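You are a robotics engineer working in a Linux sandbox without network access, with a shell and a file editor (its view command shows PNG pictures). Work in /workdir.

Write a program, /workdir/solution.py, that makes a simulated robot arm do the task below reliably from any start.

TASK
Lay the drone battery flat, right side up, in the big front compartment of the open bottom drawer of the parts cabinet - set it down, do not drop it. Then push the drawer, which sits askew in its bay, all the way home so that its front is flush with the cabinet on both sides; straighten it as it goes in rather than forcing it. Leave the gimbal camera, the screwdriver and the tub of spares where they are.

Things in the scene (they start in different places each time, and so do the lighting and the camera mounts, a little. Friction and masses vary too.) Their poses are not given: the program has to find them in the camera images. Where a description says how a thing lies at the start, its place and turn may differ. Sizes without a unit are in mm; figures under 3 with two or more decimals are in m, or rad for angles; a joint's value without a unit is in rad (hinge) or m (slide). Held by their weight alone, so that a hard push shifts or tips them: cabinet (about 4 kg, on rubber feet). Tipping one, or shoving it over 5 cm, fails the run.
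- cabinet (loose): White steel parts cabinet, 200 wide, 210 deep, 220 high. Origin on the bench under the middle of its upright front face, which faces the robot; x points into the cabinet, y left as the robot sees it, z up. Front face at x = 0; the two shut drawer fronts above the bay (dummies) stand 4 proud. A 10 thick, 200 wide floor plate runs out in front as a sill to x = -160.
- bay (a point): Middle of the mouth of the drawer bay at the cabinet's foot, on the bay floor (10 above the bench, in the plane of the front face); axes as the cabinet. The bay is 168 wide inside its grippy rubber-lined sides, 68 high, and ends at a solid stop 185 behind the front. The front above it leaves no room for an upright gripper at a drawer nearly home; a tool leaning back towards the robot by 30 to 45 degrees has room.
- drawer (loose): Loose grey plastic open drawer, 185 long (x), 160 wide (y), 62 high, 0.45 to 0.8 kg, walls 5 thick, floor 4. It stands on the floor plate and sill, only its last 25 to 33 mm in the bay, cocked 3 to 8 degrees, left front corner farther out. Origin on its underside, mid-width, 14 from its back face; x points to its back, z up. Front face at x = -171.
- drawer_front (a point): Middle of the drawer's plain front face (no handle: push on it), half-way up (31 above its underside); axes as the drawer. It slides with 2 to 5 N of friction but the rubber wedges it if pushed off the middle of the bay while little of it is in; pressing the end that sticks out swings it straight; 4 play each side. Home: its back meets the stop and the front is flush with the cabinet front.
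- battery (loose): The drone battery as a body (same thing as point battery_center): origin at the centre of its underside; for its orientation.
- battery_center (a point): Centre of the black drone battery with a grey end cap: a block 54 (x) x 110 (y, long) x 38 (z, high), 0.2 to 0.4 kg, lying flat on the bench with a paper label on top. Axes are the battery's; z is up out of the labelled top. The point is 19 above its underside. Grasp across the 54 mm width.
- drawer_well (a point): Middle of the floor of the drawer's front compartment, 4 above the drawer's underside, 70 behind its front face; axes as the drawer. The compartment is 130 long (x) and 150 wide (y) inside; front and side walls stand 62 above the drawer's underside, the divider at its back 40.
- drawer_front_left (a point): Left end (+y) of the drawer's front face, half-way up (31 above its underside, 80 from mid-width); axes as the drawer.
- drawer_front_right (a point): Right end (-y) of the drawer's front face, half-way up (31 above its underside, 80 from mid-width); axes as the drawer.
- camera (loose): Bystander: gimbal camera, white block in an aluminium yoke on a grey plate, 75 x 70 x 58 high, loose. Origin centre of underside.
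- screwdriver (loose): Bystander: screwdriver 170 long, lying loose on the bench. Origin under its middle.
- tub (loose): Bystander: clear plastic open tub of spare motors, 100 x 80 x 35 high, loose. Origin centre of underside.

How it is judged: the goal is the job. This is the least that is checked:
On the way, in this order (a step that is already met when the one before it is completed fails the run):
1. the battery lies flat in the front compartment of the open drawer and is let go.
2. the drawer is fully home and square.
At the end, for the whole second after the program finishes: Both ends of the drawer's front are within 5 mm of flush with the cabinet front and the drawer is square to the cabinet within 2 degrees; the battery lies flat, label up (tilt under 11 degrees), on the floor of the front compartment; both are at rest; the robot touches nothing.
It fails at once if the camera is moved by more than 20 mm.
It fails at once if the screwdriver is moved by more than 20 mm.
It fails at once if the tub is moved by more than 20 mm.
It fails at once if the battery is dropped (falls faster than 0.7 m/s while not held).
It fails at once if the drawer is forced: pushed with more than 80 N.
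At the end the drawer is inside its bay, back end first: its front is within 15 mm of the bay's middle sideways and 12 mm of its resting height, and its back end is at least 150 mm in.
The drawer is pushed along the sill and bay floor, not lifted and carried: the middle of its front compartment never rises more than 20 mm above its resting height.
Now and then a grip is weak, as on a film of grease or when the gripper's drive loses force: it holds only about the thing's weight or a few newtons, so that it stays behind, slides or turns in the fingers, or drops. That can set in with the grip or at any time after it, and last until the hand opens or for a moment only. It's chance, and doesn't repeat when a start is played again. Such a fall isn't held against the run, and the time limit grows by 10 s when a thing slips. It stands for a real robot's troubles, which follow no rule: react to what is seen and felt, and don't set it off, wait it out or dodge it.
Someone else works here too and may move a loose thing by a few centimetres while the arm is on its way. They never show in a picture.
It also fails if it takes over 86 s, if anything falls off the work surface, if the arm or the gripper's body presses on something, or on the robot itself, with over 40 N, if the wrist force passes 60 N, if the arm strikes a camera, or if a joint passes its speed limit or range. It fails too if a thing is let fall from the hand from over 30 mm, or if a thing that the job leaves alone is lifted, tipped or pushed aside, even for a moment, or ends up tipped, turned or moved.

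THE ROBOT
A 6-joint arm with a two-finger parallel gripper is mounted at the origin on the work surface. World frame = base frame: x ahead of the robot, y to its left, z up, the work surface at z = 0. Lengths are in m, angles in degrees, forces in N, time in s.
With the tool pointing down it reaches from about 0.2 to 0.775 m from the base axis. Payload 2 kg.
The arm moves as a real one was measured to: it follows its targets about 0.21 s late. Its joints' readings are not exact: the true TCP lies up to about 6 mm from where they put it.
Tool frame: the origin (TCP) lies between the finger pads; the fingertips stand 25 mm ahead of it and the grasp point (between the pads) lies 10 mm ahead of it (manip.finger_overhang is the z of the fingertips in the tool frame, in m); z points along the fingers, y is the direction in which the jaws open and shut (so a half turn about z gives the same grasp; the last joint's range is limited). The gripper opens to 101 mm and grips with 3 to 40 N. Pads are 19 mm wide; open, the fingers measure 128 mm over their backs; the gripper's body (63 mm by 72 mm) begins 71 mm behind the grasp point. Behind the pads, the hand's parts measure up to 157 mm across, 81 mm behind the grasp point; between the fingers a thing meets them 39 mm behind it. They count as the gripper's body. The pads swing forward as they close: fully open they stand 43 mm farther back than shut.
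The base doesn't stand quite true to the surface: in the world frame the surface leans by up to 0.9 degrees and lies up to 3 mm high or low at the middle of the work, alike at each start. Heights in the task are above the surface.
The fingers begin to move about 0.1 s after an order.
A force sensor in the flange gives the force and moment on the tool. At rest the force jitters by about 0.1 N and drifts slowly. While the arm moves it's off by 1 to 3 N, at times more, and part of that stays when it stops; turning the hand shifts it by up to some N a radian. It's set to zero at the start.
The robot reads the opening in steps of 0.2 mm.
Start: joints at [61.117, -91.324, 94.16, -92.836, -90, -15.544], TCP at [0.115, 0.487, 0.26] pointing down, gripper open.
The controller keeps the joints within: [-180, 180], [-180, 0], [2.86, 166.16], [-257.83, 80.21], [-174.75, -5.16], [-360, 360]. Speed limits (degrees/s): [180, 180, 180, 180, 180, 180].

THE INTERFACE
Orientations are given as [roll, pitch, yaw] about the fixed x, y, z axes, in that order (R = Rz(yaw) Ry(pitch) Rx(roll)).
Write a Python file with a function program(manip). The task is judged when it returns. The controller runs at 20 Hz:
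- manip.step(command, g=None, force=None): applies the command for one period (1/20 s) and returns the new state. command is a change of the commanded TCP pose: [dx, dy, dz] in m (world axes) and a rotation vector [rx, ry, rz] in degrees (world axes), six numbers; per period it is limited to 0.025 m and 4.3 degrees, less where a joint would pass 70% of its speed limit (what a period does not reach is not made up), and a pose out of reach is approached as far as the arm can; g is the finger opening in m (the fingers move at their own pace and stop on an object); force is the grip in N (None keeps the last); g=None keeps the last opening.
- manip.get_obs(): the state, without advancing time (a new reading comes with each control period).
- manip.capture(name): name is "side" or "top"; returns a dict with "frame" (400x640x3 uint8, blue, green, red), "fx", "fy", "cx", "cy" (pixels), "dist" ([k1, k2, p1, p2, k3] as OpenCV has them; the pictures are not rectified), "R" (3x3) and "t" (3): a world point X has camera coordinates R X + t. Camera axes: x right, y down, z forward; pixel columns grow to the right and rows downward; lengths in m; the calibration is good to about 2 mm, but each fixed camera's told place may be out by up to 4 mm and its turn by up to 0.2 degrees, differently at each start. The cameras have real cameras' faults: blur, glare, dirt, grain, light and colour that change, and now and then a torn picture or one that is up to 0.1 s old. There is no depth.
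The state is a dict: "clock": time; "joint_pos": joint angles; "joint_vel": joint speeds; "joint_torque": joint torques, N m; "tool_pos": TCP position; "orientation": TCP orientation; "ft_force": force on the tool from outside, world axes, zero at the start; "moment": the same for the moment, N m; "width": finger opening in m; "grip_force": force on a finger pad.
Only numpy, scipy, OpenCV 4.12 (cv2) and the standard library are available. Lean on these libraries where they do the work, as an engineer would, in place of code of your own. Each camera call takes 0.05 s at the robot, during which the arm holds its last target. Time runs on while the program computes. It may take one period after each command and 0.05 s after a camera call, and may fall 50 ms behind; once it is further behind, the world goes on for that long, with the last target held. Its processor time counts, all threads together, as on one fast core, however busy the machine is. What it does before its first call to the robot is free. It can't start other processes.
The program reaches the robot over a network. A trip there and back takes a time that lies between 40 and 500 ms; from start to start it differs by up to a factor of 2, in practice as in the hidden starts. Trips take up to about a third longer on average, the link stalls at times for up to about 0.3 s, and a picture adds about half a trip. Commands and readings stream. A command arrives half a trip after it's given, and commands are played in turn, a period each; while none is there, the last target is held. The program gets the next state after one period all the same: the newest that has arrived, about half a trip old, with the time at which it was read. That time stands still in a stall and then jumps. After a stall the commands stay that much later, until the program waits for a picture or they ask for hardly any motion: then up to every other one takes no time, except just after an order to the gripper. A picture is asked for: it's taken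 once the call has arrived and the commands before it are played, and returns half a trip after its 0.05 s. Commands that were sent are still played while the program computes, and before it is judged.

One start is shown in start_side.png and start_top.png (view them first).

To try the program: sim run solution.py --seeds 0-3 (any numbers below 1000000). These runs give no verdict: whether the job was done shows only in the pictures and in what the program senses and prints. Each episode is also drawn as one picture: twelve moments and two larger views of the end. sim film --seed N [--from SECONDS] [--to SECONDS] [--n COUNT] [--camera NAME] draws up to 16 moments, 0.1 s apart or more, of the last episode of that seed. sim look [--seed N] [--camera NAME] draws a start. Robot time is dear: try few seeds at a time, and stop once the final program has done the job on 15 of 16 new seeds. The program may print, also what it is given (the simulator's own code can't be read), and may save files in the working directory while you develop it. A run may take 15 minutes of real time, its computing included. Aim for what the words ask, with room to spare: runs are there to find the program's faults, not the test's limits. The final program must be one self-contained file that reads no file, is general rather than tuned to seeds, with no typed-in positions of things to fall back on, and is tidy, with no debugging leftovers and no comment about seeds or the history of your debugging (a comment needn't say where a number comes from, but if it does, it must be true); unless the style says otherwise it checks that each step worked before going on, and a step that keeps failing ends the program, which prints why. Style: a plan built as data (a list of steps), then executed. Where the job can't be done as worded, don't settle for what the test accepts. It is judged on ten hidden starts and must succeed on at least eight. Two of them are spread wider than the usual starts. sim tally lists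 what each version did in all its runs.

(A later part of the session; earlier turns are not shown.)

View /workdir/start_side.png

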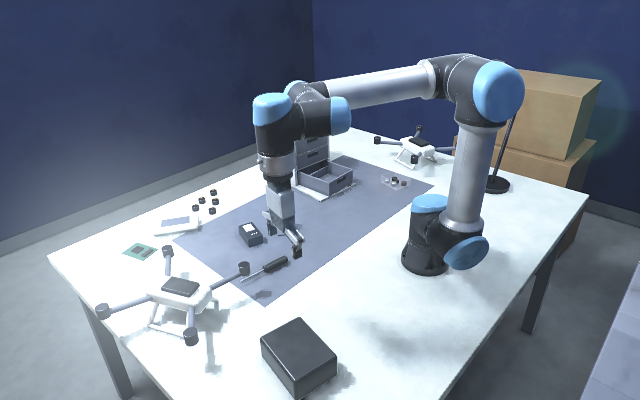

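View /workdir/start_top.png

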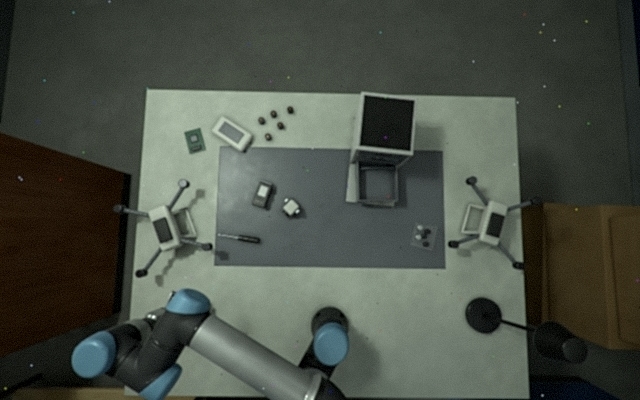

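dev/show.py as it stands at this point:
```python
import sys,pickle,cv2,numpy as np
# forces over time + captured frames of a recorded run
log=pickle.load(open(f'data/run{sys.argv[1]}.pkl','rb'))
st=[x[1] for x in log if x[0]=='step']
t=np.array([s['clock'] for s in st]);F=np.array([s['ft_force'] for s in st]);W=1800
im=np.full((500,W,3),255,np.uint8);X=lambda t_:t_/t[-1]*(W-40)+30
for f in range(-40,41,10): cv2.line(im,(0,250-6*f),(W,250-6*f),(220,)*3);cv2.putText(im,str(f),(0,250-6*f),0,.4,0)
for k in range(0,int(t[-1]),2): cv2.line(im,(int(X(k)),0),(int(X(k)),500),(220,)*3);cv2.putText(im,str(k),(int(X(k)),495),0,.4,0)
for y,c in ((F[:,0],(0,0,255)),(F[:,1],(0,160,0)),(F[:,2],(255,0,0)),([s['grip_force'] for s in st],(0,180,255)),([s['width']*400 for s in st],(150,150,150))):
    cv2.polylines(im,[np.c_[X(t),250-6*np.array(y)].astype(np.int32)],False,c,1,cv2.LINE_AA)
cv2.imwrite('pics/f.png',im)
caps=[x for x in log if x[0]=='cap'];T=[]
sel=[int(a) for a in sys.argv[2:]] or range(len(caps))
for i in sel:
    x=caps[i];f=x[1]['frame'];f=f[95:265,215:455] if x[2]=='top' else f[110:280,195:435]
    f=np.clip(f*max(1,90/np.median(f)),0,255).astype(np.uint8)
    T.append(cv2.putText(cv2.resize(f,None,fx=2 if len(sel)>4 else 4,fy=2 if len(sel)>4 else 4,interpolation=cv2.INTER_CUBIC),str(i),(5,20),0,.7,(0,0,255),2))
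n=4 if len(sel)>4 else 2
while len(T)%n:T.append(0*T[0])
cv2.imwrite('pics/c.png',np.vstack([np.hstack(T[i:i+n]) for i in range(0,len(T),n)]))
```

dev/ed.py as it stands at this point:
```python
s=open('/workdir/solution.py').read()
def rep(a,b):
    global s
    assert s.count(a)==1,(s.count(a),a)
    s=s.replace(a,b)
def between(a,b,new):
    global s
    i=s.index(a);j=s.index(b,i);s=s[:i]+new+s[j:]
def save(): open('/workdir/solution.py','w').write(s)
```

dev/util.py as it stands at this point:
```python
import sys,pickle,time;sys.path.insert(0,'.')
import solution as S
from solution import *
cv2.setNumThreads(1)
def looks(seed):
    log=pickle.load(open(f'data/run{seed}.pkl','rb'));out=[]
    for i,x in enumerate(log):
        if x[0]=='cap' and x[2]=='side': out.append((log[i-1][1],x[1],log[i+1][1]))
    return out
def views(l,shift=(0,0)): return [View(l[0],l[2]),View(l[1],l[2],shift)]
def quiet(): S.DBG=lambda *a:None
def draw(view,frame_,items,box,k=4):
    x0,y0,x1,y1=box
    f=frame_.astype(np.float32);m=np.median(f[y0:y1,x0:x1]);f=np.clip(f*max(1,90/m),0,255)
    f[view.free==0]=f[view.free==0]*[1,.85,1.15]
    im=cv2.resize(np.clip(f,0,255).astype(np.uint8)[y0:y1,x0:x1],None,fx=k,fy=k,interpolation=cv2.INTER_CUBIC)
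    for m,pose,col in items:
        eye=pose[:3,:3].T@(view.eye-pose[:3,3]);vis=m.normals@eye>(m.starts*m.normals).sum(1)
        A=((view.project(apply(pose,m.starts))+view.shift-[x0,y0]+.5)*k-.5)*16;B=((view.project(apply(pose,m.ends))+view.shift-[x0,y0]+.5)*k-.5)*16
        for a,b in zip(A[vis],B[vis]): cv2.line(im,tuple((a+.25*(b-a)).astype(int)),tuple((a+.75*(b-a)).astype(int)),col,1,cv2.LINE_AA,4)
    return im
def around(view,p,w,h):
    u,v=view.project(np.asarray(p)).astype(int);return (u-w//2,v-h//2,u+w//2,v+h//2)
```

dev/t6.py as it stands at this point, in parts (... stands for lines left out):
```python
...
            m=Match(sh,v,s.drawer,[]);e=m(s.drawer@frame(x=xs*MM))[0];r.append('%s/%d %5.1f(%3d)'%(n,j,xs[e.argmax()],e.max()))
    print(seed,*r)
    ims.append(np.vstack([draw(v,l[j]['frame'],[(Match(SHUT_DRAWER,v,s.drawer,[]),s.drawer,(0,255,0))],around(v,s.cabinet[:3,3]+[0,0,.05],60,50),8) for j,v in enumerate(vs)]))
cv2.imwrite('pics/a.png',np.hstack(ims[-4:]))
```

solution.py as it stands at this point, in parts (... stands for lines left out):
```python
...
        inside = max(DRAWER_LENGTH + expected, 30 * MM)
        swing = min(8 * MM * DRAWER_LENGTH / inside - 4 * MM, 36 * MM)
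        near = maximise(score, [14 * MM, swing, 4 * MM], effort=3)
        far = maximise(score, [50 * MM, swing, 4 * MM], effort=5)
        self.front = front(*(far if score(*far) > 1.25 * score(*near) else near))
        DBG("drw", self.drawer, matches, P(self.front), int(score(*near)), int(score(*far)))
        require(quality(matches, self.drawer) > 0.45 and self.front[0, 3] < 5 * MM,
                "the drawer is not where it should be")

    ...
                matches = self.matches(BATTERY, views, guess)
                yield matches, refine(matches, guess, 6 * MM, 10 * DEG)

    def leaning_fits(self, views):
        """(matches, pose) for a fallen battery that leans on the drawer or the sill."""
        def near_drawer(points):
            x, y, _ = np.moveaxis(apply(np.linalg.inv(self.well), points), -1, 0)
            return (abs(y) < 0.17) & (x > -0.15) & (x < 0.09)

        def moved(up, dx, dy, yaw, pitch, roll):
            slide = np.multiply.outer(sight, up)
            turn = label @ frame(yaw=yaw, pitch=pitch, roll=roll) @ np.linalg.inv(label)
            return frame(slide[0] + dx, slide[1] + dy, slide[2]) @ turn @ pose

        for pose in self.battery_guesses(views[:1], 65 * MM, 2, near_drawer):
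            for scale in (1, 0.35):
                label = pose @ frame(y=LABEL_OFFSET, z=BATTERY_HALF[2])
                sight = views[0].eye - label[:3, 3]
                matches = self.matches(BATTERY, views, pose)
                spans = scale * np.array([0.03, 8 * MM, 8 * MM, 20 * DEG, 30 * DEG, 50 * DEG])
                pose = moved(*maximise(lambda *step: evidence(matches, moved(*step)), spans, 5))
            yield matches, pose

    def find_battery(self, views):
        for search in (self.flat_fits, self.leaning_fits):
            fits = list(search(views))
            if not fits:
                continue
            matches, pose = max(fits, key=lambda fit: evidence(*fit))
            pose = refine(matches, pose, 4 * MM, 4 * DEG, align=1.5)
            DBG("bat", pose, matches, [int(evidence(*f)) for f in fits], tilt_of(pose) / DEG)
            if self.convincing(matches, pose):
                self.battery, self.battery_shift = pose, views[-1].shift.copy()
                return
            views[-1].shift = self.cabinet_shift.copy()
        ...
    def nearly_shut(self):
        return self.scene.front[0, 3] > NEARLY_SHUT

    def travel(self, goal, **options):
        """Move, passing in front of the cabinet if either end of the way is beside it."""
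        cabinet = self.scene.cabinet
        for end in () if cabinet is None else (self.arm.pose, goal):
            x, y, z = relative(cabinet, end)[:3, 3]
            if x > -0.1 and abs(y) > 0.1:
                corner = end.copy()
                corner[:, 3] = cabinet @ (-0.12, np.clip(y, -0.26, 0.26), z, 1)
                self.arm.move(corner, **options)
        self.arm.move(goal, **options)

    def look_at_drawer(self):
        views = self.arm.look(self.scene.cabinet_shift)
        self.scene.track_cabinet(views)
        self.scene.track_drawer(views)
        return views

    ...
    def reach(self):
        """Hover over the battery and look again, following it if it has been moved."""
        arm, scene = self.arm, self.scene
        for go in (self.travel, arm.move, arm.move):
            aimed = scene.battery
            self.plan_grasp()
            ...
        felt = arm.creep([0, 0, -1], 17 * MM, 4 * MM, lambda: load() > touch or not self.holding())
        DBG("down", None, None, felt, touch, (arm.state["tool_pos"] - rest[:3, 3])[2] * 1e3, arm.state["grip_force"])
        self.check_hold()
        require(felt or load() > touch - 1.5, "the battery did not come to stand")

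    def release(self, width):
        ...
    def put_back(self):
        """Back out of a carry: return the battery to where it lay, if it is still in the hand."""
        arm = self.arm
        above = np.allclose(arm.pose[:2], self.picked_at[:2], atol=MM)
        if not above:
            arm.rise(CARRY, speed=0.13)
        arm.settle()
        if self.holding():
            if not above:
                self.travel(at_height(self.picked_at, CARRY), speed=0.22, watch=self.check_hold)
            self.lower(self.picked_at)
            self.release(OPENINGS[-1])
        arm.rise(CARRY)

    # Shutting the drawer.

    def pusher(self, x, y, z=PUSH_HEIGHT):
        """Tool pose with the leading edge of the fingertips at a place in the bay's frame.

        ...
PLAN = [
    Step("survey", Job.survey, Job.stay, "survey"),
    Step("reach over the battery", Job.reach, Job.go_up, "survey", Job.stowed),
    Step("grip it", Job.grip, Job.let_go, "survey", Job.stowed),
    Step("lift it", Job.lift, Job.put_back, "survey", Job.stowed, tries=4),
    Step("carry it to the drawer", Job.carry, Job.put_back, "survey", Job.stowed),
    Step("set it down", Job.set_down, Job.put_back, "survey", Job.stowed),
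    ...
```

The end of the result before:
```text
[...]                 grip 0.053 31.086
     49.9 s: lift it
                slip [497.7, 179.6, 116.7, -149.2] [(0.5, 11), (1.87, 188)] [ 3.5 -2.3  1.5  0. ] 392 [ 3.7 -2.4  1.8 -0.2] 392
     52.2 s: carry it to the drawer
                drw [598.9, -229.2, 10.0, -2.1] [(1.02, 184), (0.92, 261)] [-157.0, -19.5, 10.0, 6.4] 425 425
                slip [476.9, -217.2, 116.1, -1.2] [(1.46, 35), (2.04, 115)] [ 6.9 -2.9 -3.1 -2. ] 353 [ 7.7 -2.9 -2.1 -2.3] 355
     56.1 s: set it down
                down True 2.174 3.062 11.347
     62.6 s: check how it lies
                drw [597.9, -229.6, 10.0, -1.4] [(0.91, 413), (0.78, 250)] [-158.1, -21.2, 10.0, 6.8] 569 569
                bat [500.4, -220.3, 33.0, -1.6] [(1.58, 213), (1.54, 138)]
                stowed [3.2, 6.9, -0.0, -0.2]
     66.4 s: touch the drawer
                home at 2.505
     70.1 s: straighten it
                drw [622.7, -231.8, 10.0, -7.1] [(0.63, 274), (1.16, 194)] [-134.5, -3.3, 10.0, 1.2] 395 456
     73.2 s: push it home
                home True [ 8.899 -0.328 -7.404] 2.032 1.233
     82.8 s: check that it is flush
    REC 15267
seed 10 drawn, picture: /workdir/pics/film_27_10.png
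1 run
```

```bash
cd /workdir; python3 dev/show.py 5 6 7 10 11; cp pics/c.png pics/c5.png;  python3 dev/show.py 1 4 5 8 9; cp pics/f.png pics/f1.png; cp data/run5.pkl data/run105.pkl; cp data/run1.pkl data/run101.pkl; sim film --seed 1 --from 14 --to 28 --n 12
```

View /workdir/pics/c5.png

View /workdir/pics/c.png

View /workdir/pics/f1.png

```text
picture: /workdir/pics/part_0_1.png
```

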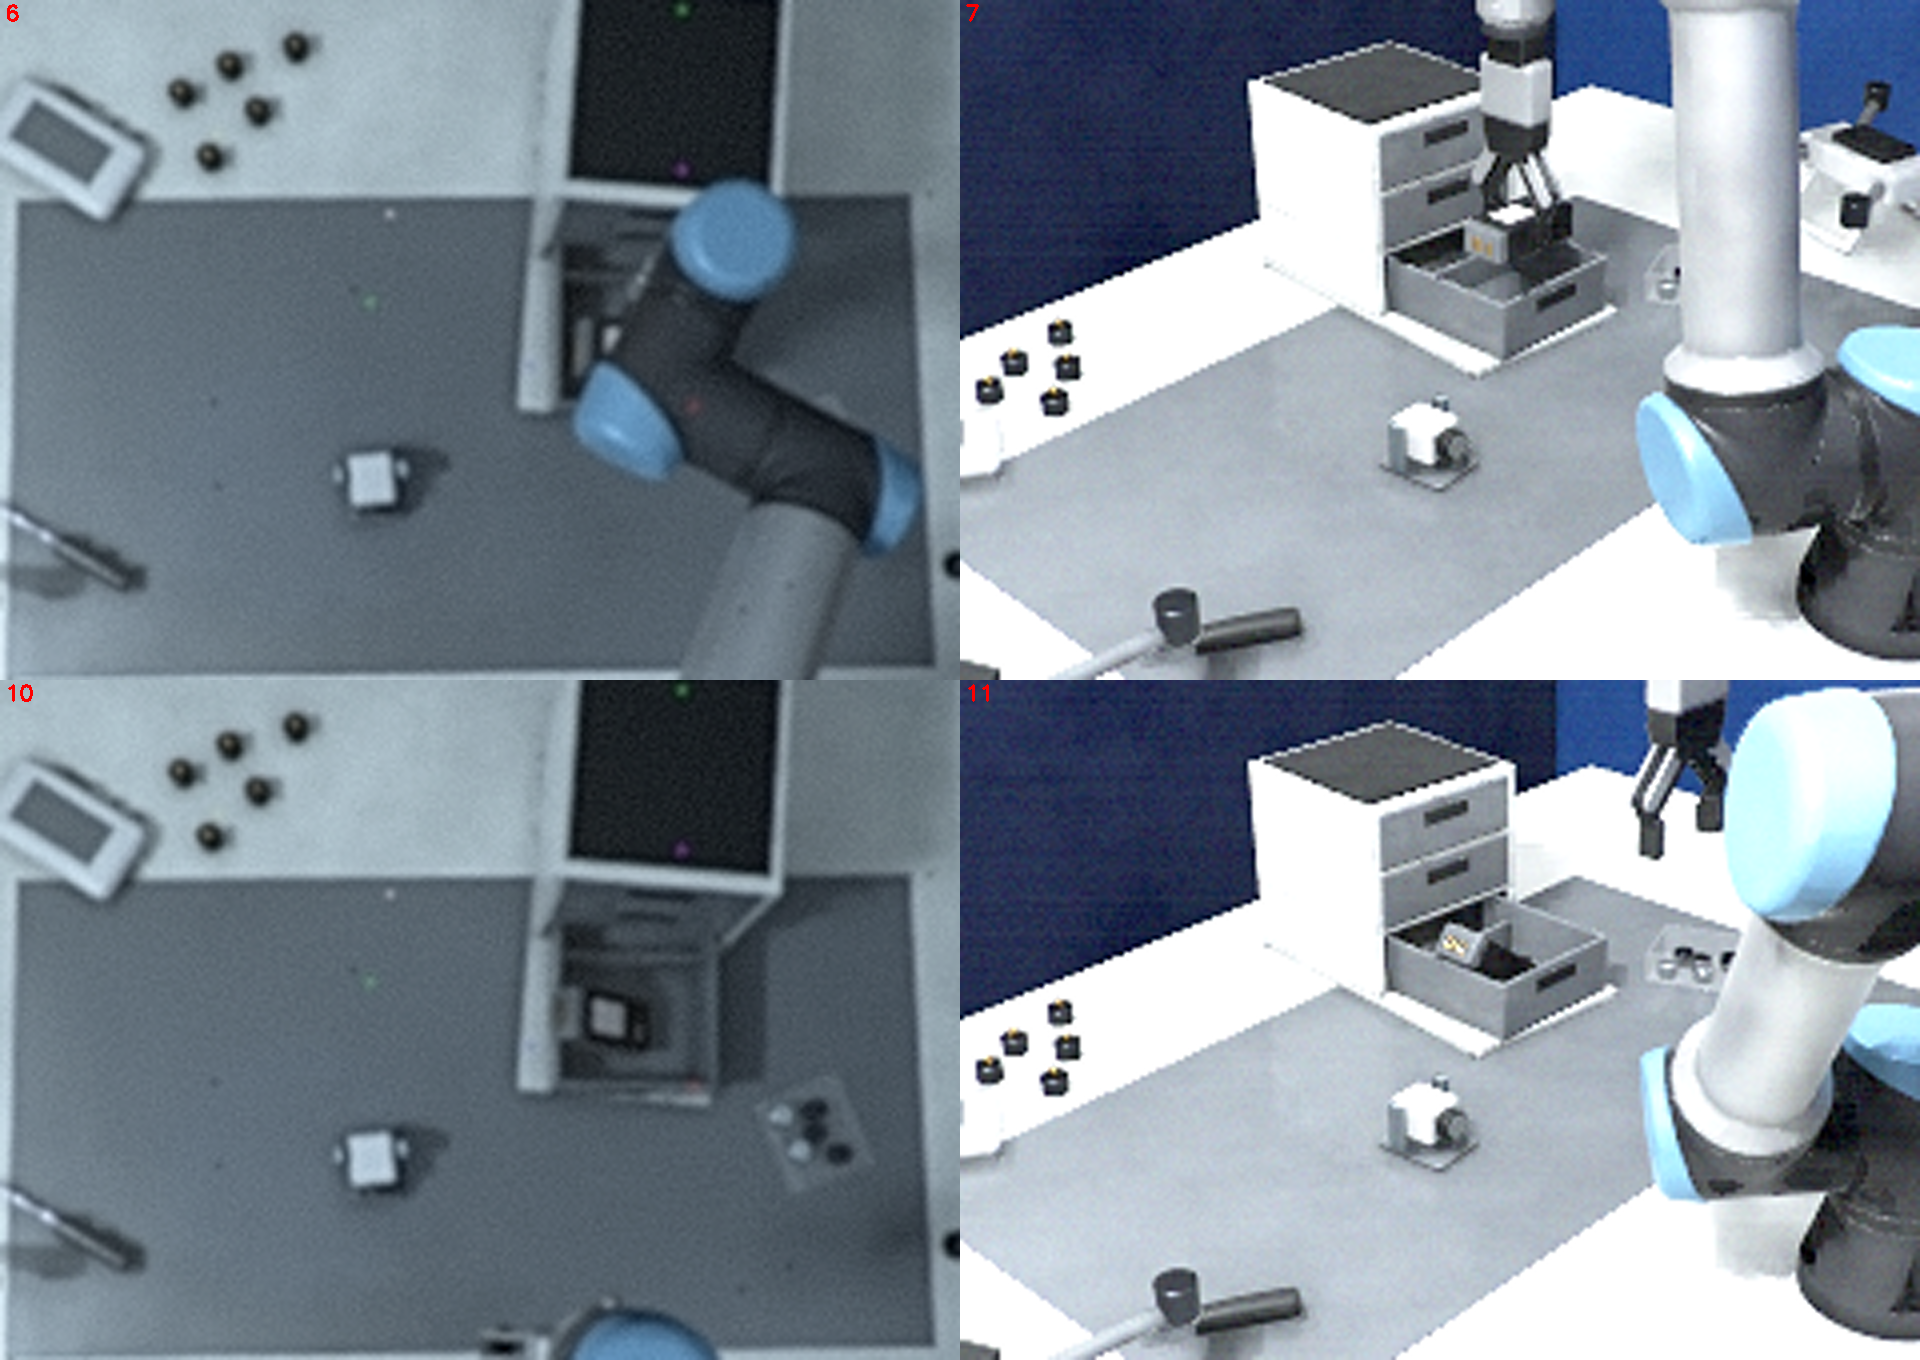

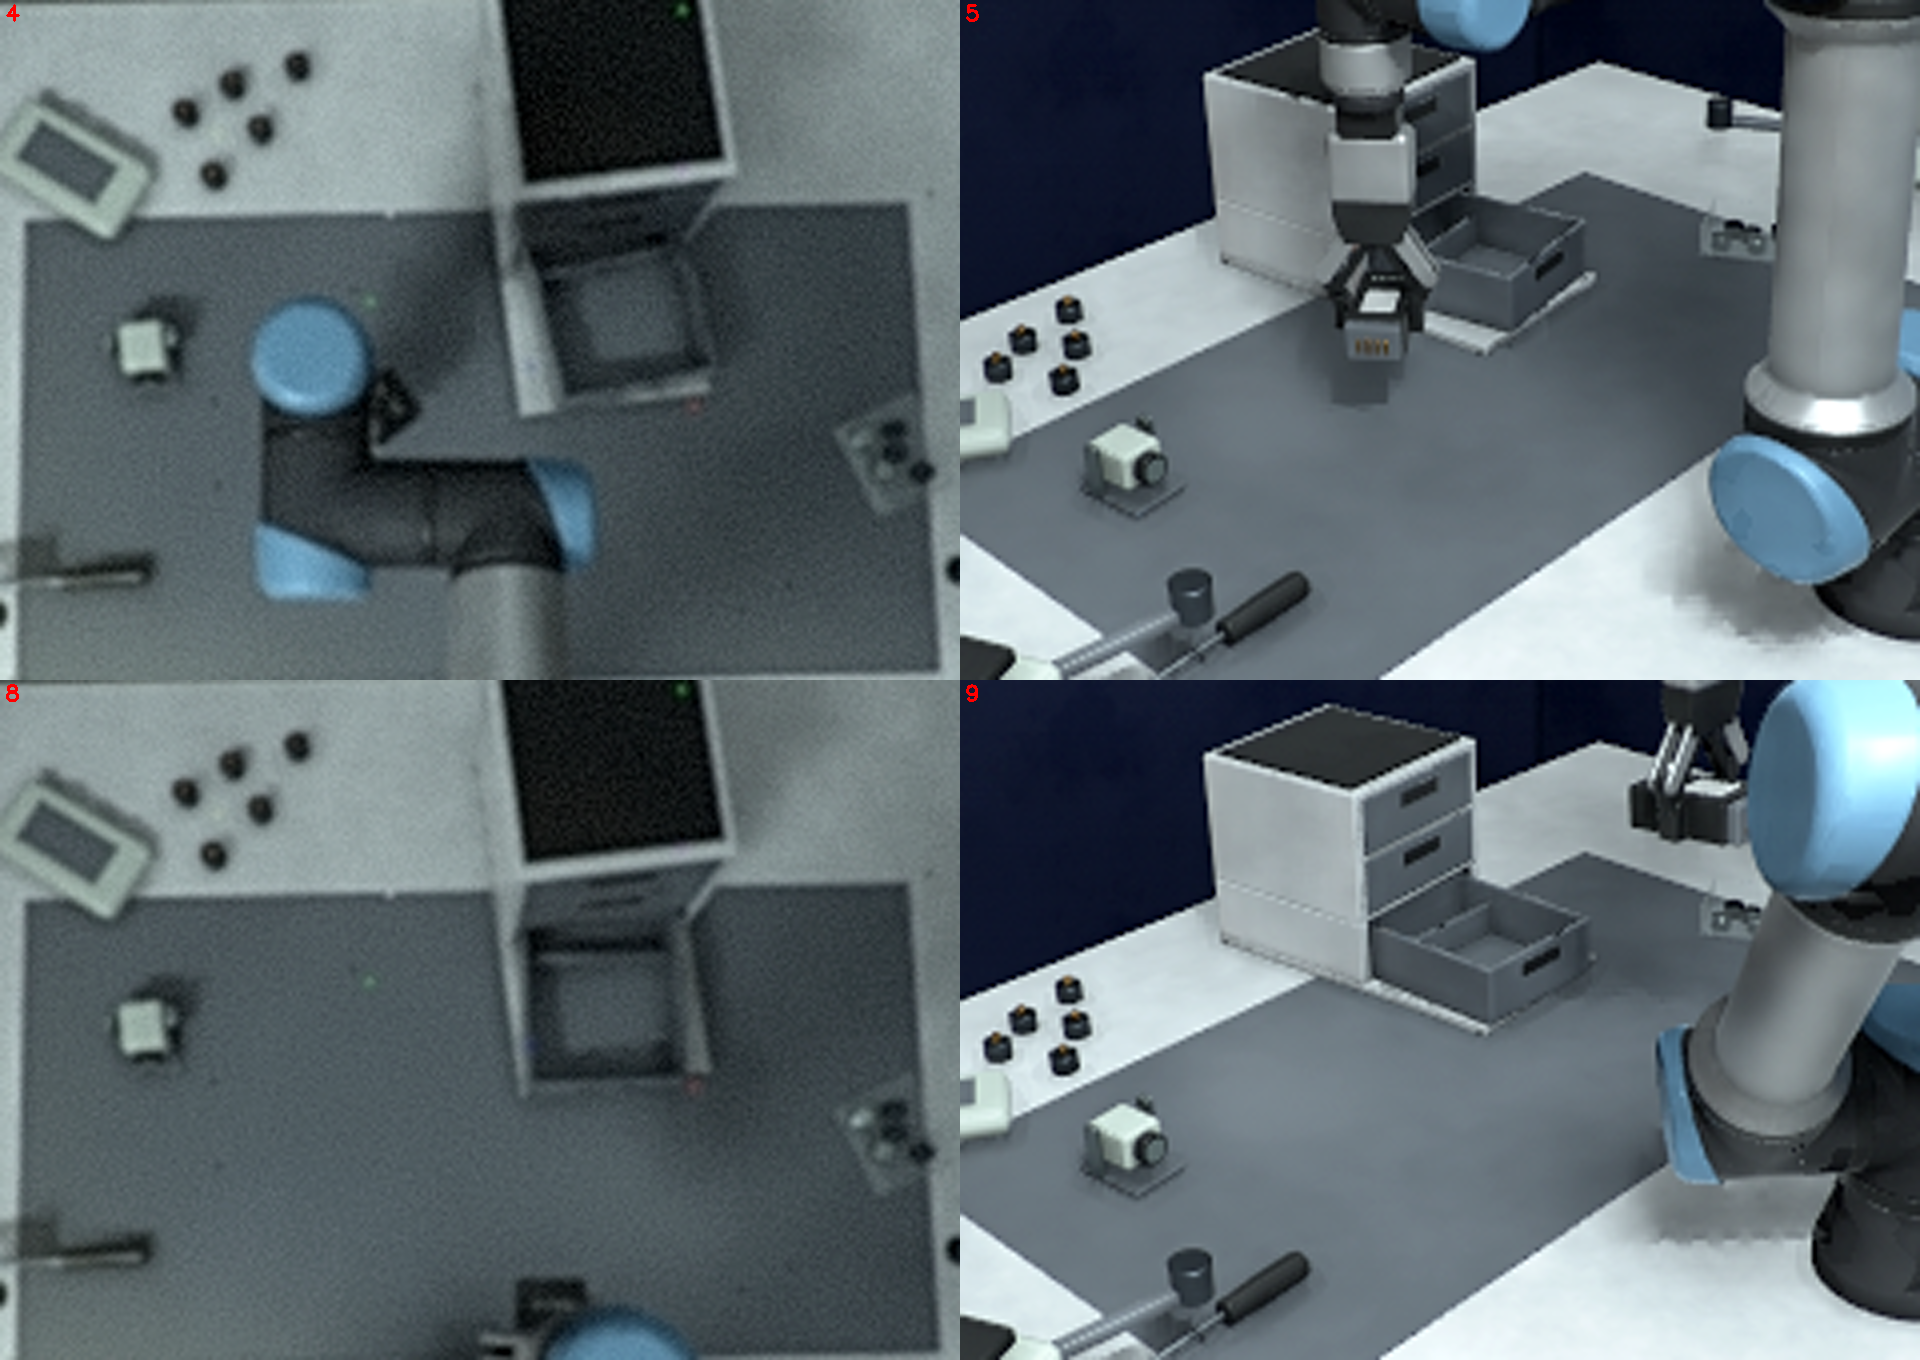

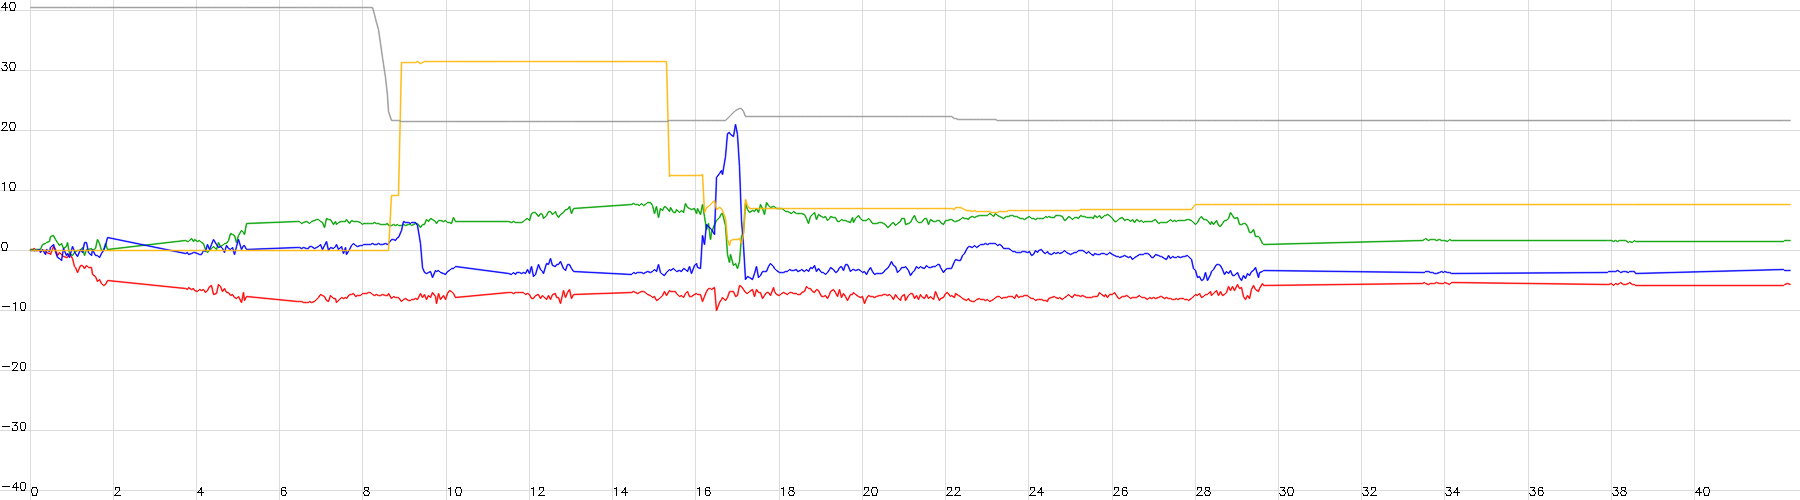

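```bash
cd /workdir/dev; python3 - <<'E'
from ed import *
rep("""        far = maximise(score, [50 * MM, swing, 4 * MM], effort=5)
        self.front = front(*(far if score(*far) > 1.25 * score(*near) else near))
        DBG("drw", self.drawer, matches, P(self.front), int(score(*near)), int(score(*far)))
""","""        self.front = front(*near)
        if quality(matches, self.drawer) < 0.6:
            far = maximise(score, [50 * MM, swing, 4 * MM], effort=5)
            if score(*far) > 1.25 * score(*near):
                self.front = front(*far)
        DBG("drw", self.drawer, matches, P(self.front))
""")
between("    def leaning_fits(","    def find_battery(",'''    def leaning_fits(self, views):
        """(matches, pose) for a fallen battery with one end on a wall of the drawer."""
        def near_drawer(points):
            x, y, _ = np.moveaxis(apply(np.linalg.inv(self.well), points), -1, 0)
            return (abs(y) < 0.17) & (x > -0.15) & (x < 0.09)

        def propped(dx, dy, dyaw, droll):
            """Low edge on the floor, label on the top camera's line of sight to it."""
            turned = frame(yaw=yaw_of(guess) + dyaw, roll=roll + droll)
            height = floor + abs(turned[..., 2, :3]) @ BATTERY_HALF
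            arm = apply(turned, on_top)[..., 0, :]
            rise = height + arm[..., 2] - label[2]
            x, y, _ = (label + np.multiply.outer(rise, sight / sight[2]) - arm).T
            return frame(x + dx, y + dy, height) @ turned

        on_top = np.array([[0, LABEL_OFFSET, BATTERY_HALF[2]]])
        axis = np.linspace((0, -0.04, 0), (0, 0.04, 5), 9) * (1, 1, 0)
        for guess in self.battery_guesses(views[:1], 65 * MM, 2, near_drawer):
            label = apply(guess, on_top)[0]
            sight = views[0].eye - label
            floor = SILL + DRAWER_FLOOR if self.in_well(label[None])[0] else 0
            for roll in (-38 * DEG, 38 * DEG):
                matches = self.matches(BATTERY, views, propped(0, 0, 0, 0))
                pose = propped(*maximise(lambda *step: evidence(matches, propped(*step)),
                                         [8 * MM, 8 * MM, 20 * DEG, 18 * DEG], effort=2))
                core = np.c_[apply(pose, axis), np.full(len(axis), BATTERY_HALF[2])]
                if abs(DRAWER.gap(self.drawer, core)) < 10 * MM:
                    yield matches, pose

''')
rep("axis = np.linspace((0, -0.04, 0), (0, 0.04, 5), 9) * (1, 1, 0)","axis = np.linspace((0, -0.04, 0), (0, 0.04, 0), 9)")
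between("    def travel(","    def look_at_drawer(",'''    def travel(self, goal, **options):
        """Move, swinging out in front of the cabinet if the straight way would pass close by."""
        cabinet = self.scene.cabinet
        if cabinet is not None:
            ends = [self.arm.pose, goal]
            way = np.linspace(*(relative(cabinet, end)[:2, 3] for end in ends), 30)
            gaps = np.linalg.norm(way - np.clip(way, (0, -0.1), (0.21, 0.1)), axis=1)
            if gaps.min() < min(0.11, gaps[0], gaps[-1]) - 5 * MM:
                beside = -1 if way[-1, 0] > way[0, 0] else 0
                corner = ends[beside].copy()
                corner[:, 3] = cabinet @ (-0.12, np.copysign(0.22, way[beside, 1]), corner[2, 3], 1)
                self.arm.move(corner, **options)
        self.arm.move(goal, **options)

''')
rep("for go in (self.travel, arm.move, arm.move):","for _ in range(3):");rep("            go(aimed","            self.travel(aimed")
rep("felt or load() > touch - 1.5,","felt or load() > 1,")
between("        above = np.allclose(","    # Shutting",'''        above = np.allclose(arm.pose[:2], self.picked_at[:2], atol=MM)
        high = CARRY + 35 * MM          # it may hang askew
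        if not above:
            arm.rise(high, speed=0.13)
        arm.settle()
        if self.holding():
            if not above:
                self.travel(at_height(self.picked_at, high), speed=0.22, watch=self.check_hold)
                arm.move(at_height(self.picked_at, CARRY - 35 * MM), 0.15, self.check_hold)
            self.lower(self.picked_at)
            self.release(OPENINGS[-1])
        arm.rise(CARRY)

''')
rep('Job.let_go, "survey"','Job.let_go, "reach over the battery"')
rep('Job.lift, Job.put_back, "survey"','Job.lift, Job.put_back, "reach over the battery"')
save()
E
cd ..; cat > dev/t7.py <<'E'
from util import *
L=looks(105);s=Scene();ims=[]
for l in L[5:8]:
    t=time.process_time();vs=views(l);s.find_cabinet(vs);s.track_drawer(vs)
    try:s.find_battery(vs)
    except StepFailed as e:print(e);continue
    print(P(relative(s.well,s.battery)),time.process_time()-t,[round(1e3*s.room_for(hand_spheres(s.battery@GRASP,w))) for w in OPENINGS])
    ims.append(np.vstack([draw(v,l[j]['frame'],[(Match(BATTERY,v,s.battery,s.fixtures),s.battery,(0,255,0))],around(v,s.well[:3,3],70,60),8) for j,v in enumerate(vs)]))
cv2.imwrite('pics/a.png',np.hstack(ims))
E
OMP_NUM_THREADS=1 python3 dev/t7.py
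```

View /workdir/pics/a.png

```text
            cab [651.3, -164.5, 0.0, -5.9] [(2.51, 604), (2.24, 494)] [-0.649 -0.742]
            drw [662.1, -163.3, 10.0, -1.8] [(0.75, 413), (1.04, 331)] [-159.9, -10.0, 10.0, 4.1]
            bat [421.3, 90.6, 19.0, -113.1] [(0.57, 240), (0.46, 234)] [7, 4, 71, 44, 235, 193, 127, 98, 113, 126] 0.0
            bat [560.5, -127.1, 61.0, -4.8] [(1.66, 191), (0.45, 124)] [372] 34.744
the battery is not in sight with its label up
            cab [651.3, -164.0, 0.0, -6.1] [(2.51, 595), (2.29, 494)] [-0.62  -0.811]
            drw [662.1, -163.7, 10.0, -2.1] [(0.74, 426), (1.05, 331)] [-159.9, -10.6, 10.0, 4.0]
            bat [433.7, 90.2, 19.0, -39.2] [(0.44, 240), (0.64, 208)] [8, 4, 82, 54, 227, 199, 125, 103, 115, 137] 0.0
            bat [560.6, -127.4, 61.0, -5.1] [(1.67, 191), (0.45, 124)] [374] 34.781
the battery is not in sight with its label up
            cab [651.5, -164.3, 0.0, -5.9] [(2.51, 595), (2.29, 494)] [-0.649 -0.778]
            drw [662.2, -163.4, 10.0, -1.8] [(0.75, 426), (1.05, 331)] [-160.1, -10.2, 10.0, 4.1]
            bat [433.8, 89.8, 19.0, -39.1] [(0.44, 240), (0.63, 208)] [11, 8, 4, -8, 82, 54, 226, 196, 115, 126] 0.0
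            bat [561.0, -127.3, 60.8, -5.4] [(1.64, 192), (0.45, 124)] [368] 34.545
the battery is not in sight with its label up
Traceback (most recent call last):
  File "/workdir/dev/t7.py", line 9, in <module>
    cv2.imwrite('pics/a.png',np.hstack(ims))
                             ~~~~~~~~~^^^^^
ValueError: need at least one array to concatenate
```

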